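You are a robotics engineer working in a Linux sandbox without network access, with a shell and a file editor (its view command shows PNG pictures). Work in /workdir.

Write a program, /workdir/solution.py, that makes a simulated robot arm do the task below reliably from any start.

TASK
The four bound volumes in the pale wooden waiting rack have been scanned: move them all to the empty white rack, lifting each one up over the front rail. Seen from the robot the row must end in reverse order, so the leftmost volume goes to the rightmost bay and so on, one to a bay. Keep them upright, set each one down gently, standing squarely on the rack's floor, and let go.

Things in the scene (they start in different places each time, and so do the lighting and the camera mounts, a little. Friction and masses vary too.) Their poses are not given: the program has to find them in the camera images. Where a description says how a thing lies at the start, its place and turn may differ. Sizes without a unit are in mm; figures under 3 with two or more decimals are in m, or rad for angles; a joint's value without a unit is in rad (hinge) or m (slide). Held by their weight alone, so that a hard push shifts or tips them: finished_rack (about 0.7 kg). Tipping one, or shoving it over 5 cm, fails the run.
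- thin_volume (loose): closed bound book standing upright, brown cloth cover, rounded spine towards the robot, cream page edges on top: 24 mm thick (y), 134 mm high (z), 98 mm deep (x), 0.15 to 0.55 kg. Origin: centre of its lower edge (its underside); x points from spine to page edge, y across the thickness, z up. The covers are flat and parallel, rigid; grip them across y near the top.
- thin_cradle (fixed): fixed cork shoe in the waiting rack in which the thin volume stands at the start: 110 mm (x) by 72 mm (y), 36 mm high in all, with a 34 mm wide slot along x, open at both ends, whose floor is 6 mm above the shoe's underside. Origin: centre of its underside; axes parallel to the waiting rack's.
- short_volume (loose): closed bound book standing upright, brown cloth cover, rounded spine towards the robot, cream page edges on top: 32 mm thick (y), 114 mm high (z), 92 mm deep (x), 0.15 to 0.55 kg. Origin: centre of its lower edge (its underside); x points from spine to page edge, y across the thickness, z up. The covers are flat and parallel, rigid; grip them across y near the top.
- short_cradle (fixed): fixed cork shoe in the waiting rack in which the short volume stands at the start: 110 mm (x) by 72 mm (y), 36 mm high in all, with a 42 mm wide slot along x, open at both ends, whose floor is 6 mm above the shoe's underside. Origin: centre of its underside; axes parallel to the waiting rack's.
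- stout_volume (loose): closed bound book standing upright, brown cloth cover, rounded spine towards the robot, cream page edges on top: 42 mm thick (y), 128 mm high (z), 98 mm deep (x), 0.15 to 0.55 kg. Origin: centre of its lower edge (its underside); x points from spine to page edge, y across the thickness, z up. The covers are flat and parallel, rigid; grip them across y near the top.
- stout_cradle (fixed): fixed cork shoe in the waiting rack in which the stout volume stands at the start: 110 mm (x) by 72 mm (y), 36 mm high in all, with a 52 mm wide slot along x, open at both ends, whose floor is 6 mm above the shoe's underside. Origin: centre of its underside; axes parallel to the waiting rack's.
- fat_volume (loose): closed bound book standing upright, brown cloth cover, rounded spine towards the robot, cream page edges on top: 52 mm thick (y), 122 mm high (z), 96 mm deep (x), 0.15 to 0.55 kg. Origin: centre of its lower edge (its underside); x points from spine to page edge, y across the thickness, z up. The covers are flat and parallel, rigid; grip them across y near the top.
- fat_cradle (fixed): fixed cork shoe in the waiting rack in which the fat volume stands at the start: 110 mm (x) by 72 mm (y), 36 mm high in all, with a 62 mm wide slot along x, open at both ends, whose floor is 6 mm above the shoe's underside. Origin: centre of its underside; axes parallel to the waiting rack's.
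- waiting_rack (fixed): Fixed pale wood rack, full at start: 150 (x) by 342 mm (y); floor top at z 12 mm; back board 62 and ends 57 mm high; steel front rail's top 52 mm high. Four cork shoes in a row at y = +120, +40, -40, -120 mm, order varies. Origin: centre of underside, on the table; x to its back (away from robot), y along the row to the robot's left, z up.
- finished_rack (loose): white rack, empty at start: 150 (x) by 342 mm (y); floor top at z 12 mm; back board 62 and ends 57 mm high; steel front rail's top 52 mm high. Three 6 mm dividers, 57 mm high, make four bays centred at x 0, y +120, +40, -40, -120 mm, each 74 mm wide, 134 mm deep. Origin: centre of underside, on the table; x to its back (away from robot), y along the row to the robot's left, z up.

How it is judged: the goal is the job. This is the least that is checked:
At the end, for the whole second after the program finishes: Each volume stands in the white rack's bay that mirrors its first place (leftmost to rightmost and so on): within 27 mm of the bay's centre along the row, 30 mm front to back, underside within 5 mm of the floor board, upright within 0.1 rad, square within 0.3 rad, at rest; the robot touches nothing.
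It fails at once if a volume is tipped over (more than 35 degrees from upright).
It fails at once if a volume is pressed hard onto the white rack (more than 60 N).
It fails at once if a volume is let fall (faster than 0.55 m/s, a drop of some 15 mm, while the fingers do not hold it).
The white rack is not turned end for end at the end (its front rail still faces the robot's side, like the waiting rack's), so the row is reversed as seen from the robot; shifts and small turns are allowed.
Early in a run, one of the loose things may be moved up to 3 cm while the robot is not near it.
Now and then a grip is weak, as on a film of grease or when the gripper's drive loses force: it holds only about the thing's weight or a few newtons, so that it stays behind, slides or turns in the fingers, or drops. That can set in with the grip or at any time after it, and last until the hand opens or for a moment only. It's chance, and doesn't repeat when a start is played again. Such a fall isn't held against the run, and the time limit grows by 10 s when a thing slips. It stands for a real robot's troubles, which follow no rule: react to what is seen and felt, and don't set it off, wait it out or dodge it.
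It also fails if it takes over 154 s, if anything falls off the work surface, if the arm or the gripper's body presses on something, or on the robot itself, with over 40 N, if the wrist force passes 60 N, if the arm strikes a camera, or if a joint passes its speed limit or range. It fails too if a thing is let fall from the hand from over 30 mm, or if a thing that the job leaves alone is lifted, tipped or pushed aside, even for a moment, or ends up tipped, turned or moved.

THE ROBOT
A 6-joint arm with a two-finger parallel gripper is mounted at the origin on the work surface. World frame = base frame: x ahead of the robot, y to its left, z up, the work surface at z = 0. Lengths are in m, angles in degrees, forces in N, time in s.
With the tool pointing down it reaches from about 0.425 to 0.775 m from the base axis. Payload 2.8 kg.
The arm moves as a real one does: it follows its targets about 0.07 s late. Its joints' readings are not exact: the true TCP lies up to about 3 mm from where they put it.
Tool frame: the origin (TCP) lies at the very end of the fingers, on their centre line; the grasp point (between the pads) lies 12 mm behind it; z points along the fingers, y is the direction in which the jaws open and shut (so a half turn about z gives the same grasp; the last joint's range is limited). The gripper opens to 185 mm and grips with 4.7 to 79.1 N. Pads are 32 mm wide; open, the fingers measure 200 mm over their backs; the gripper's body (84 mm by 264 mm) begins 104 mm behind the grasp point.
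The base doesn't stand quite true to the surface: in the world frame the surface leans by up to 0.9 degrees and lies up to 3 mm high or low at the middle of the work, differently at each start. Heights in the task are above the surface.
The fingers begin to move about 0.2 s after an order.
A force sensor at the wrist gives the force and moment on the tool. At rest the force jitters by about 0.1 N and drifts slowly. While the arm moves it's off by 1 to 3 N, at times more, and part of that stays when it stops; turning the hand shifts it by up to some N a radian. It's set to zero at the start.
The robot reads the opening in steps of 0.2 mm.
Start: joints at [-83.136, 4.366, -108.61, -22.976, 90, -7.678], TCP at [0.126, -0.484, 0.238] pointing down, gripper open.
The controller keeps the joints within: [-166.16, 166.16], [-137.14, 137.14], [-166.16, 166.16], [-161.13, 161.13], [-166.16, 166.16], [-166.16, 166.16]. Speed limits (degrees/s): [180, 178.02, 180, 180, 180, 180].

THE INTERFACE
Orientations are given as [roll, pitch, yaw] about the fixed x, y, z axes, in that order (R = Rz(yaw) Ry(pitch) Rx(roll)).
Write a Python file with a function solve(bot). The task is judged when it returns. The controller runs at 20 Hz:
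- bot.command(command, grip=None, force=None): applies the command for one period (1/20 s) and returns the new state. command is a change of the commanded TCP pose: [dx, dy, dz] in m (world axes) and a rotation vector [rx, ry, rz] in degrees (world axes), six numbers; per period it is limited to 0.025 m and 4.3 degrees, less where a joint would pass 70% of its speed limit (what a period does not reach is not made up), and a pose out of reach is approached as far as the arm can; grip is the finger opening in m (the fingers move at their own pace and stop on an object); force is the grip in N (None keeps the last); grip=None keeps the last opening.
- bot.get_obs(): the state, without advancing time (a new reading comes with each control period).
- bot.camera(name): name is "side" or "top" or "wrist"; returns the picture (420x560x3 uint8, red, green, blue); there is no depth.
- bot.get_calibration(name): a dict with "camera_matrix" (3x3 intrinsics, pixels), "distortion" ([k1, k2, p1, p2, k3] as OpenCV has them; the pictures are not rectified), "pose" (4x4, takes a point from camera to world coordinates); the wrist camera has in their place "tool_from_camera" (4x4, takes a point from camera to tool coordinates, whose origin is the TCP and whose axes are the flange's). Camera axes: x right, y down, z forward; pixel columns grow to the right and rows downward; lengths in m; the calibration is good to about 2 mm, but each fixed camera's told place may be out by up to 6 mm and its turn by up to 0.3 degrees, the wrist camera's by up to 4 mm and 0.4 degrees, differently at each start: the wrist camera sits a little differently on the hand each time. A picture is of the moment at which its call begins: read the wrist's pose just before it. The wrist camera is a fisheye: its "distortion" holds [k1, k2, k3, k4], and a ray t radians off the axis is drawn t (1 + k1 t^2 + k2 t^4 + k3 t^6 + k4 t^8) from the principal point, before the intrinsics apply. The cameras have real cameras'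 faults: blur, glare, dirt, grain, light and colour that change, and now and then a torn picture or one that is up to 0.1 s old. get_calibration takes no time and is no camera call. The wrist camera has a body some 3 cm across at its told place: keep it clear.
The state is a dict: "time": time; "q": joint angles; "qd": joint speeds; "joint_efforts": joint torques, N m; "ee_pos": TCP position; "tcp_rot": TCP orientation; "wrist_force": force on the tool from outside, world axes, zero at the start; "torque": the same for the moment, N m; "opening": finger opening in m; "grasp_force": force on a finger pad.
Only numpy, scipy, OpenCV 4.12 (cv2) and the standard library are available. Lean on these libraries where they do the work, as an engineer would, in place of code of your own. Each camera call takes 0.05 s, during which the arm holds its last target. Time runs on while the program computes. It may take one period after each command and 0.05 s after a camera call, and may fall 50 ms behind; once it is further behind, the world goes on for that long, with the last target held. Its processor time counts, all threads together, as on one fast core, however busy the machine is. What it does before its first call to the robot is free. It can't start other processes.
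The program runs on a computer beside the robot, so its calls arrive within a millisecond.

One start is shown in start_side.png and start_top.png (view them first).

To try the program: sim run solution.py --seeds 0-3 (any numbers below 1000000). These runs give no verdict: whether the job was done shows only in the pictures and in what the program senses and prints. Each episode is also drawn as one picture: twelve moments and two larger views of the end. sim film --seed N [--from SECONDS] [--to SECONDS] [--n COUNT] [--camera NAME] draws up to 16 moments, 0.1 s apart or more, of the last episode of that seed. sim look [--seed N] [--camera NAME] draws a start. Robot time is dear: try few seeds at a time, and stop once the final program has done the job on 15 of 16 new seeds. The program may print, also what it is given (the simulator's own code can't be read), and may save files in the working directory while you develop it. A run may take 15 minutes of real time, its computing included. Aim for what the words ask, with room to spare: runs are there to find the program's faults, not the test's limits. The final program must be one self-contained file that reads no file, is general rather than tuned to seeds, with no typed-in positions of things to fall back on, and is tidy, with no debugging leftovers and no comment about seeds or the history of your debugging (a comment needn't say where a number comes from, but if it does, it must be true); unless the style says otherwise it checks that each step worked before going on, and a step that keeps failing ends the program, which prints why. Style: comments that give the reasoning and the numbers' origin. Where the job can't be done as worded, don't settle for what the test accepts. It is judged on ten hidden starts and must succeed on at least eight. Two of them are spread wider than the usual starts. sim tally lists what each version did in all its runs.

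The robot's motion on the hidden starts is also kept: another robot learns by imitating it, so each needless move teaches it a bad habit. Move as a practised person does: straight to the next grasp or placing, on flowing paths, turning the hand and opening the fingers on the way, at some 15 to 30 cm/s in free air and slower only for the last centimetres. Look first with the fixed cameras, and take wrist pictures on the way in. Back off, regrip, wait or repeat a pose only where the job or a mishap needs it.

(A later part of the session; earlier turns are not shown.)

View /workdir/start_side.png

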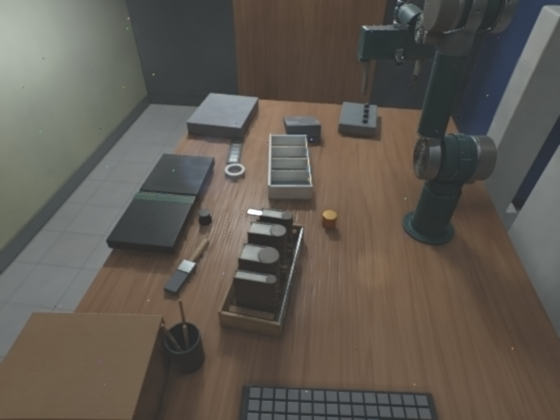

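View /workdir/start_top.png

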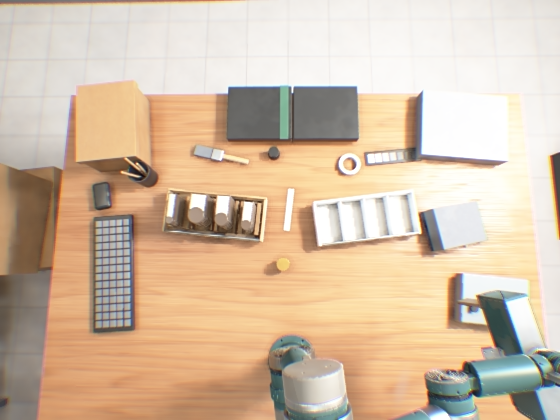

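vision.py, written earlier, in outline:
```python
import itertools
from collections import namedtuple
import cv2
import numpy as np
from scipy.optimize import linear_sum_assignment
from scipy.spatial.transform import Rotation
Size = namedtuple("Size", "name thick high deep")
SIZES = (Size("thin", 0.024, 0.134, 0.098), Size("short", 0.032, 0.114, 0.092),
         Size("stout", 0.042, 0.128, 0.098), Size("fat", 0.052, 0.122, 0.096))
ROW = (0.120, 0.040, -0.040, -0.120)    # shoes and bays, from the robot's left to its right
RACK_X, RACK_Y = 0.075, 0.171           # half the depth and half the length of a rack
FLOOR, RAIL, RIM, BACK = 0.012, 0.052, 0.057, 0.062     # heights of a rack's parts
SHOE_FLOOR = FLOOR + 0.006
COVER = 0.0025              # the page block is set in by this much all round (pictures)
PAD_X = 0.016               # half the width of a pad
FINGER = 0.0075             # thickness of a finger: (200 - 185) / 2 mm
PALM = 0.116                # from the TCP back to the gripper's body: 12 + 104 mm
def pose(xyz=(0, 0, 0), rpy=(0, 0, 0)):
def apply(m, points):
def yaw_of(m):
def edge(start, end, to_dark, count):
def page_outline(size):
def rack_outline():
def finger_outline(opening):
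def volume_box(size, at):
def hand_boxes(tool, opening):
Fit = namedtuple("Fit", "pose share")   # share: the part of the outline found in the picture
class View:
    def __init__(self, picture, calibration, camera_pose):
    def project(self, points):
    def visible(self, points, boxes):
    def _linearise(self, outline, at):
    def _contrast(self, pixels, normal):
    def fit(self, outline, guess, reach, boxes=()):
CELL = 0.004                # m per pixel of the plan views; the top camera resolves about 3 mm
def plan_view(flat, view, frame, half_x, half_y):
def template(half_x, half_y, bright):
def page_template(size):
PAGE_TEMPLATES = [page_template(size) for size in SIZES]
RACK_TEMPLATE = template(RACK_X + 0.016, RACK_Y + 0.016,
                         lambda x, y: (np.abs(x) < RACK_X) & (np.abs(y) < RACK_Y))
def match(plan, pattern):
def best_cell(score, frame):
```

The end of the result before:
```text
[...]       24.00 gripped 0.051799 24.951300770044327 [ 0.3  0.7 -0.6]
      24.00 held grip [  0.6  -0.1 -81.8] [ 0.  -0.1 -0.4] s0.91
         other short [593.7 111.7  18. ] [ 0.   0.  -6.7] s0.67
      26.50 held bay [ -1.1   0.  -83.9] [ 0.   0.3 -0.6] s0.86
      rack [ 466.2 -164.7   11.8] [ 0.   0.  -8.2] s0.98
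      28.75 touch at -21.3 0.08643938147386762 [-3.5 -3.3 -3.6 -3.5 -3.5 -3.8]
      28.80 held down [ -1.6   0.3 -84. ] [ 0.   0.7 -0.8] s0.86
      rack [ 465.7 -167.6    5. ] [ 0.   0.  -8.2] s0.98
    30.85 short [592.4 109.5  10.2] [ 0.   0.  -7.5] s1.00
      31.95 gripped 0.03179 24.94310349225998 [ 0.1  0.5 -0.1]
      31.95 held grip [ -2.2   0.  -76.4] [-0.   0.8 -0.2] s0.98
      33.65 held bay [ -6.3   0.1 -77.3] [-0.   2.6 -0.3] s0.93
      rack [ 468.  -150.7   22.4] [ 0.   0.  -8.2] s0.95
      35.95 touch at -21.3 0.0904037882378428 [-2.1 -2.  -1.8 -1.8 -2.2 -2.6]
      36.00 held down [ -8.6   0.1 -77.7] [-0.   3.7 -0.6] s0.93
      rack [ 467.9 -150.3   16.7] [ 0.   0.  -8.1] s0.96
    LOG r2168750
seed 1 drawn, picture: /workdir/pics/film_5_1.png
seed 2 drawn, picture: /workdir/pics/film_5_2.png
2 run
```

```bash
cd /workdir; cat > viz.py <<'E'
import sys,pickle,cv2,numpy as np
def plot(L,series,t0=None,t1=None,W=1800,H=170):
    t=np.array([s[3]['time'] for s in L['steps']]); t0=t0 or t[0]; t1=t1 or t[-1]; m=(t>=t0)&(t<=t1); out=[]
    for name,Y in series:
        Y=np.array(Y,float).reshape(len(t),-1)[m]; im=np.full((H,W,3),255,np.uint8); lo,hi=Y.min(),Y.max()+1e-9
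        for s in range(int(t0)+1,int(t1)+1):
            x=int((s-t0)/(t1-t0)*W); cv2.line(im,(x,0),(x,H),(225,)*3); cv2.putText(im,str(s),(x,H-2),0,.35,(0,0,0))
        for n,o,_ in L['shots']:
            x=int((o['time']-t0)/(t1-t0)*W); cv2.line(im,(x,0),(x,10),(0,160,255),2)
        for j in range(Y.shape[1]):
            P=np.column_stack([(t[m]-t0)/(t1-t0)*W,H-8-(Y[:,j]-lo)/(hi-lo)*(H-16)]).astype(np.int32)
            cv2.polylines(im,[P],False,[(0,0,220),(0,150,0),(220,0,0)][j],1,cv2.LINE_AA)
        cv2.putText(im,f'{name} {lo:.3f}..{hi:.3f}',(5,22),0,.5,(0,0,0)); cv2.line(im,(0,H-1),(W,H-1),(0,0,0)); out.append(im)
    return np.vstack(out)
if __name__=='__main__':
    L=pickle.load(open(f'data/{sys.argv[1]}.pkl','rb')); g=lambda k:np.array([s[3][k] for s in L['steps']])
    a=[float(x) for x in sys.argv[2:4]] or [None,None]
    v=np.linalg.norm(np.diff(g('ee_pos'),axis=0,prepend=g('ee_pos')[:1]),axis=1)/np.diff(g('time'),prepend=-1)
    cv2.imwrite('m.png',plot(L,[('z',g('ee_pos')[:,2]),('speed',v),('F',g('wrist_force')),('Fz',g('wrist_force')[:,2].clip(-7,3)),('T',g('torque')),('grasp',g('grasp_force')),('open',g('opening').clip(0,.08))],*a))
    W=[(o,im) for n,o,im in L['shots'] if n=='wrist' and (a[0] is None or a[0]<=o['time']<=a[1])][:20]
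    I=[]
    for o,im in W:
        i=cv2.resize(im[110:280,170:400,::-1],None,fx=2,fy=2,interpolation=cv2.INTER_CUBIC); cv2.putText(i,f"{o['time']:.2f}",(5,20),0,.6,(0,255,255),2); I.append(i)
    I+=[I[0]*0]*(-len(I)%4)
    cv2.imwrite('w0.png',np.vstack([np.hstack(I[i:i+4]) for i in range(0,len(I),4)]))
E
python3 viz.py r2168750
```

View /workdir/m.png

View /workdir/w0.png

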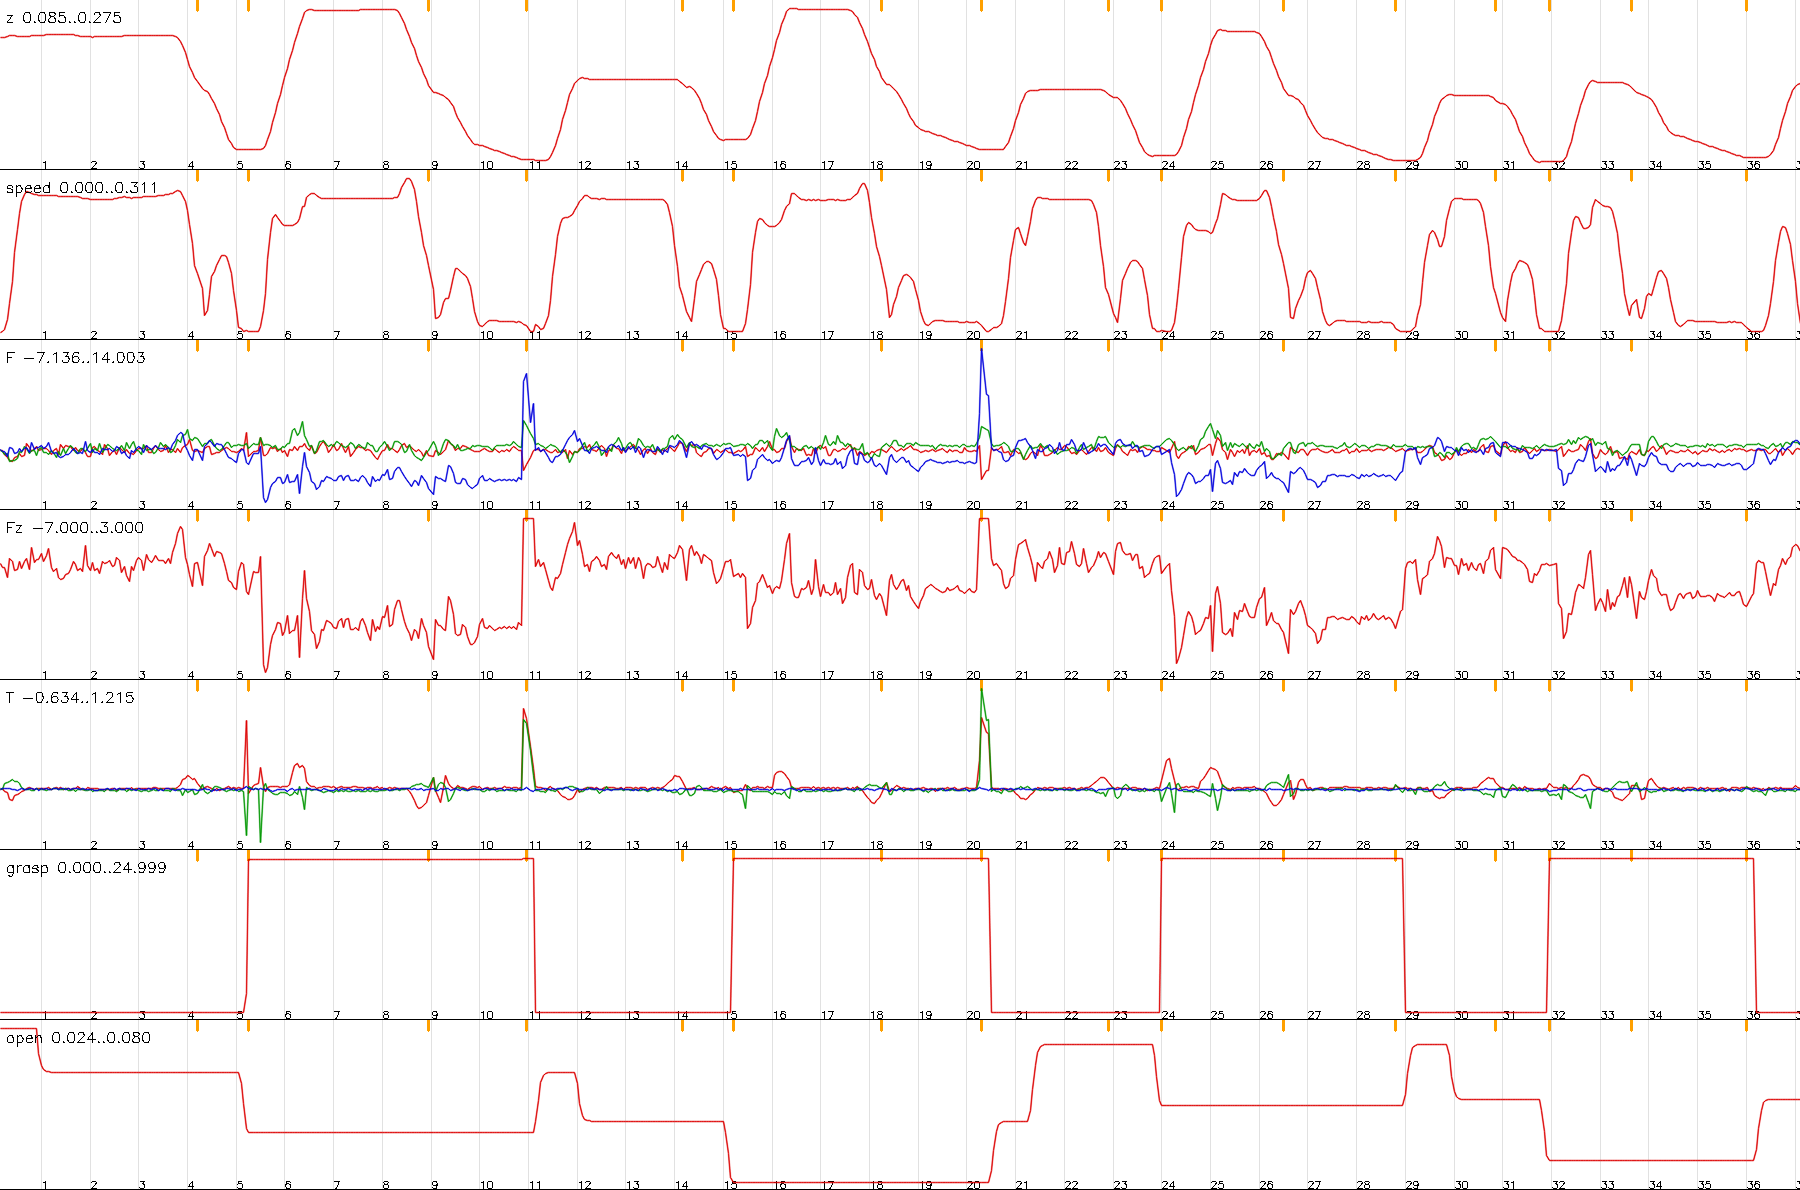

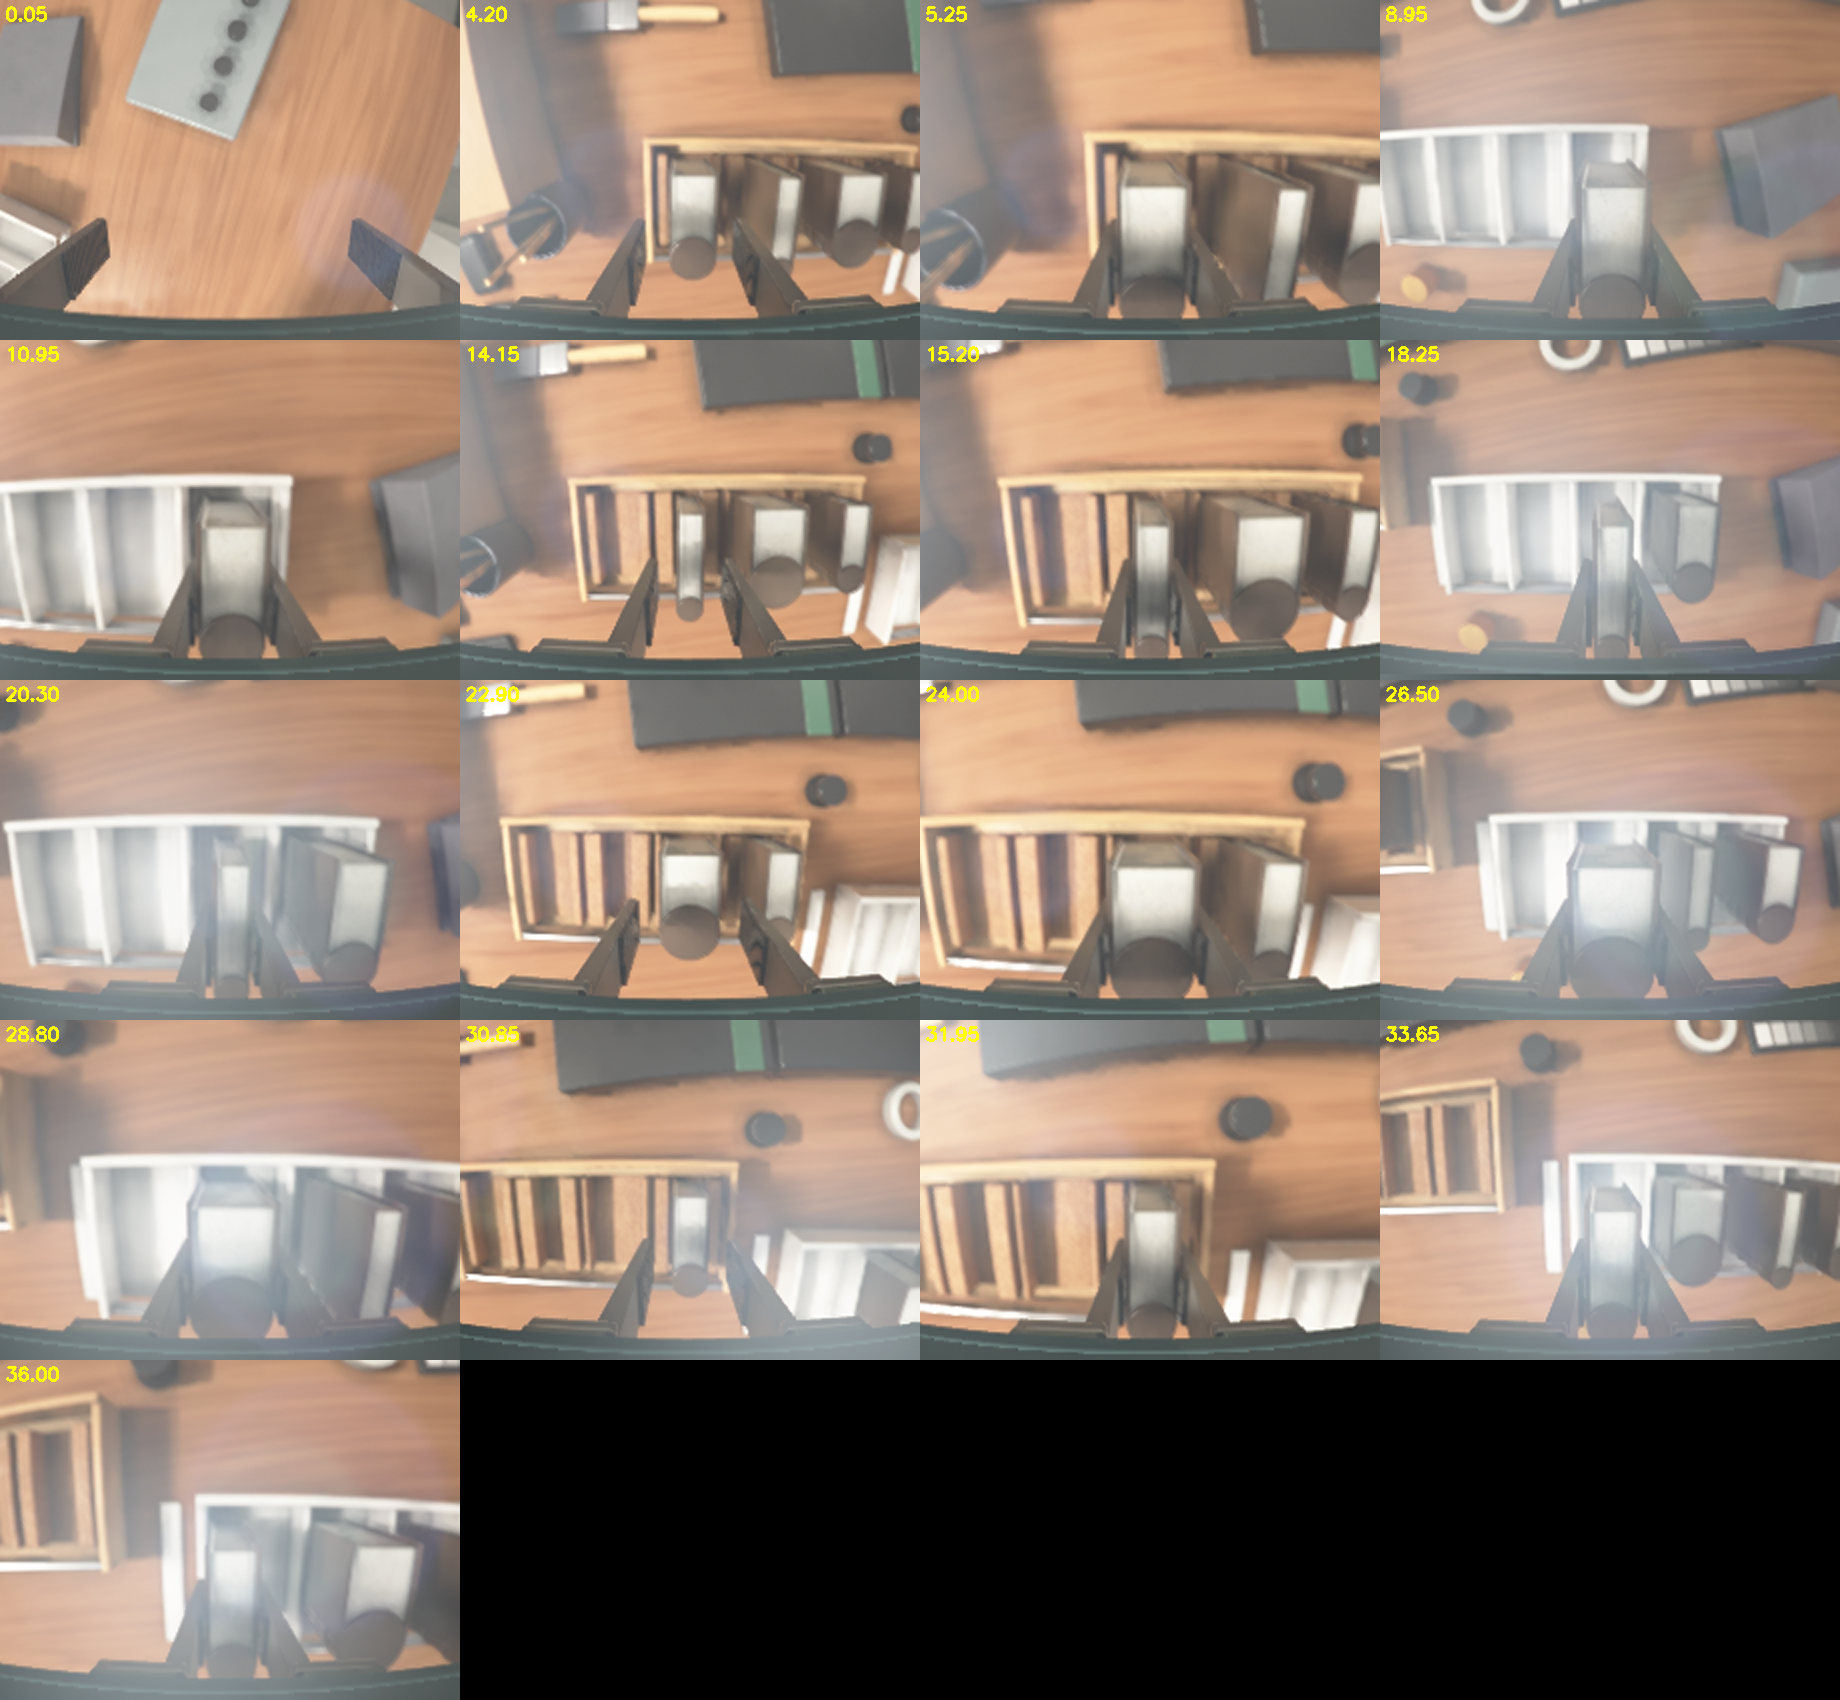

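```bash
cd /workdir; python3 - <<'E'
import pickle,numpy as np
np.set_printoptions(precision=2,suppress=True)
L=pickle.load(open('data/r2168750.pkl','rb'))
z=0.2377
for c,g,f,o in L['steps']:
    z+=c[2]; t=o['time']
    if t<.5 or 4.85<t<5.7 or 10.7<t<11.5 or 20.05<t<20.7: print(f"{t:.2f} cmd {z*1e3:.1f} z {o['ee_pos'][2]*1e3:.1f}",o['wrist_force'],g,f"{o['opening']*1e3:.1f} {o['grasp_force']:.1f}")
E
cat > t3.py <<'E'
from vision import *
import vision,pickle,sys
np.set_printoptions(precision=1,suppress=True,linewidth=150)
def T(o): return pose(o['ee_pos'],np.radians(o['tcp_rot']))
x,y=RACK_X-.012,RACK_Y-.01
inner=np.vstack([edge((-x,c+s*.003,RIM),(x,c+s*.003,RIM),(0,s,0),10) for c in(-.08,0,.08) for s in(-1,1)])
for name,r0,tt in [('r2168748',(.5766,.2714,-1.7),(7.05,9.2,16.65,18.45,24.45,26.2,31.05,32.9)),('r2168750',(.465,-.1755,-8.3),(8.95,10.95,18.25,20.3,26.5,28.8,33.65,36.0))]:
    L=pickle.load(open(f'data/{name}.pkl','rb')); c=L['cal']['wrist']
    n,o,im=L['shots'][1]; f=View(im,c,c['tool_from_camera']).fit(finger_outline(o['opening']),np.eye(4),(.007,.007,.005,0,0,0)); M=np.linalg.inv(f.pose)@c['tool_from_camera']
    r=pose((r0[0],r0[1],-.004),(0,0,np.radians(r0[2]))); k=0
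    for n,o,im in L['shots']:
        if min(abs(o['time']-t) for t in tt)>.01: continue
        v=View(im,c,T(o)@M); B=hand_boxes(T(o),o['opening'])+[(T(o),(-.049,-o['opening']/2,-.04),(.049,o['opening']/2,.09))]
        for j in range(k//2): B.append((r,(-.049,np.sign(r0[1])*ROW[j]-.02,0),(.049,np.sign(r0[1])*ROW[j]+.02,.14)))
        k+=1; s=''
        for ol in (rack_outline(),np.vstack([rack_outline(),inner]),np.vstack([rack_outline()[:40:3],inner])):
            f=v.fit(ol,r,(.04,.04,.01,0,0,.1),B); s+=f'{f.pose[:3,3]*1e3} {f.share:.2f} | '
        print(o['time'],s)
E
python3 t3.py
```

```text
0.15 cmd 237.7 z 237.7 [-0.04 -0.    0.04] 0.064 184.6 0.0
0.20 cmd 237.7 z 237.7 [-0.07 -0.18 -0.2 ] 0.064 184.6 0.0
0.25 cmd 237.7 z 237.9 [-0.62 -0.57 -0.21] 0.064 184.6 0.0
0.30 cmd 237.7 z 238.8 [-1.07 -0.47 -0.84] 0.064 184.6 0.0
0.35 cmd 237.7 z 240.2 [-1.41 -1.63  0.34] 0.064 180.5 0.0
0.40 cmd 237.7 z 240.6 [-1.54 -1.47  0.14] 0.064 173.0 0.0
0.45 cmd 237.7 z 240.2 [-0.98 -1.46 -0.44] 0.064 164.2 0.0
4.90 cmd 100.6 z 106.8 [-0.2   0.39 -1.17] 0.0 64.0 0.0
4.95 cmd 99.4 z 102.6 [-0.21  0.6  -1.49] 0.0 64.0 0.0
5.00 cmd 99.1 z 100.5 [-0.28  0.67 -1.67] 0.0 64.0 0.0
5.05 cmd 99.1 z 100.1 [-0.16  0.77 -0.5 ] 0.0 64.0 0.0
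5.10 cmd 99.1 z 100.3 [0.22 0.55 0.08] 0.0 59.8 0.0
5.15 cmd 99.1 z 100.3 [-0.06  0.56  0.  ] 0.0 52.4 0.0
5.20 cmd 99.1 z 100.3 [ 2.34  0.94 -1.77] 0.0 43.6 3.0
5.25 cmd 99.1 z 100.4 [-0.86  0.26 -1.97] 0.0 41.9 24.8
5.35 cmd 99.3 z 100.4 [-0.22  0.88 -0.47] 0.0 41.9 24.8
5.40 cmd 100.3 z 100.4 [-0.25  0.82 -0.54] 0.0 41.9 24.8
5.45 cmd 102.6 z 100.4 [-0.06  0.75 -0.54] 0.0 41.9 24.8
5.50 cmd 107.0 z 100.3 [1.73 1.66 0.49] 0.0 41.9 24.8
5.55 cmd 113.5 z 100.9 [-0.71  0.61 -6.51] 0.0 41.9 24.8
5.60 cmd 121.9 z 104.5 [-0.77  0.8  -7.14] 0.0 41.9 24.8
5.65 cmd 131.8 z 111.8 [-0.43  0.73 -6.73] 0.0 41.9 24.8
10.75 cmd 87.9 z 89.9 [ 0.23  0.72 -4.26] 0.0 41.9 24.8
10.80 cmd 86.9 z 88.9 [-0.06  0.5  -3.78] 0.0 41.9 24.8
10.85 cmd 85.9 z 87.9 [-0.1   0.29 -4.  ] 0.0 41.9 24.8
10.90 cmd 84.9 z 87.3 [-2.87  4.05  9.47] 0.0 41.9 24.9
10.95 cmd 87.2 z 87.2 [-1.95  3.38 10.5 ] 0.064 41.9 24.9
11.05 cmd 87.2 z 87.3 [-1.06  2.28  3.75] 0.064 41.9 24.9
11.10 cmd 87.2 z 87.3 [-0.01  1.64  6.38] 0.064 41.9 24.8
11.15 cmd 87.2 z 86.8 [ 0.01  0.75 -0.13] 0.064 46.0 0.0
11.20 cmd 87.2 z 86.5 [0.11 0.83 0.29] 0.064 53.5 0.0
11.25 cmd 87.5 z 86.3 [-0.15  0.67 -0.14] 0.064 60.2 0.0
11.30 cmd 88.4 z 86.5 [0.01 0.53 0.13] 0.064 62.6 0.0
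11.35 cmd 90.8 z 86.9 [ 0.03  0.18 -0.32] 0.064 63.6 0.0
11.40 cmd 95.1 z 87.9 [-0.25  0.53 -1.08] 0.064 63.8 0.0
11.45 cmd 101.5 z 90.9 [-0.28  0.69 -1.53] 0.064 64.0 0.0
20.10 cmd 101.3 z 103.3 [-0.22  0.59 -1.77] 0.0 23.9 24.9
20.15 cmd 100.3 z 102.3 [-0.01  0.53 -1.82] 0.0 23.9 24.9
20.20 cmd 99.3 z 101.3 [-0.14  0.86 -1.66] 0.0 23.9 24.9
20.25 cmd 98.3 z 100.5 [0.67 1.74 5.06] 0.0 23.9 24.9
20.30 cmd 100.5 z 100.4 [-4.07  3.16 14.  ] 0.046 23.9 24.9
20.40 cmd 100.5 z 100.5 [-2.8   2.8   7.63] 0.046 23.9 24.9
20.45 cmd 100.5 z 100.4 [-2.88  2.73  7.53] 0.046 23.9 24.9
20.50 cmd 100.5 z 100.3 [0.28 0.84 0.37] 0.046 28.0 0.0
20.55 cmd 100.5 z 99.9 [-0.    0.51 -0.07] 0.046 35.5 0.0
20.60 cmd 100.7 z 99.6 [0.03 0.66 0.07] 0.046 42.3 0.0
20.65 cmd 101.6 z 99.4 [ 0.06  0.68 -0.17] 0.046 44.7 0.0
7.05 [576.6 271.3  -0.6] 1.00 | [576.6 271.7  -0.8] 0.66 | [576.6 276.2   0.4] 0.48 | 
9.2 [576.9 271.1  -2.1] 1.00 | [576.9 271.1  -2.2] 0.72 | [577.3 286.8 -12.6] 0.46 | 
16.65 [577.1 270.6  -0.8] 0.98 | [577.1 270.4  -1.1] 0.76 | [577.  270.   -3.7] 0.43 | 
18.45 [576.9 270.5  -2.2] 1.00 | [576.9 270.2  -2.5] 0.80 | [576.9 270.2  -4.8] 0.61 | 
24.45 [577.1 270.1  -0.9] 1.00 | [577.  269.8  -1.7] 0.84 | [577.  267.    2.9] 0.68 | 
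26.2 [577.3 270.2  -1.5] 0.98 | [577.2 269.5  -2.6] 0.80 | [577.2 270.3  -5.9] 0.60 | 
31.05 [577.4 269.9  -1.2] 0.98 | [577.4 269.8  -1.7] 0.83 | [577.3 265.7   2.7] 0.72 | 
32.9 [577.5 270.4  -1.2] 0.98 | [577.5 269.9  -2.7] 0.88 | [577.5 269.   -3.5] 0.69 | 
8.95 [ 465.  -175.5   -3.2] 1.00 | [ 464.9 -176.2   -2.8] 0.75 | [ 464.5 -178.9    1.8] 0.62 | 
10.95 [ 465.6 -175.    -3.1] 0.98 | [ 465.5 -175.2   -3.2] 0.87 | [ 465.5 -175.5   -3.7] 0.84 | 
18.25 [ 465.1 -172.9    1.9] 0.89 | [ 464.8 -174.7   -1.6] 0.62 | [ 464.7 -174.5   -9.1] 0.59 | 
20.3 [ 464.9 -174.7   -3.9] 1.00 | [ 464.9 -174.6   -4.3] 0.72 | [ 464.9 -174.3   -6.3] 0.52 | 
26.5 [ 466.8 -158.3   -3.5] 0.92 | [ 466.8 -158.7   -2.4] 0.80 | [ 464.1 -176.5   -9.3] 0.80 | 
28.8 [ 465.8 -167.1    4. ] 0.97 | [ 464.5 -174.4   -3.8] 0.81 | [ 464.5 -174.4   -4.5] 0.73 | 
33.65 [ 464.1 -174.4   -2.6] 1.00 | [ 464.1 -174.2   -3.4] 0.88 | [ 464.7 -170.3    1.1] 0.86 | 
36.0 [ 464.  -174.5   -3.1] 0.98 | [ 463.9 -174.3   -4.2] 0.84 | [ 464.9 -168.4    1. ] 0.67 |
```

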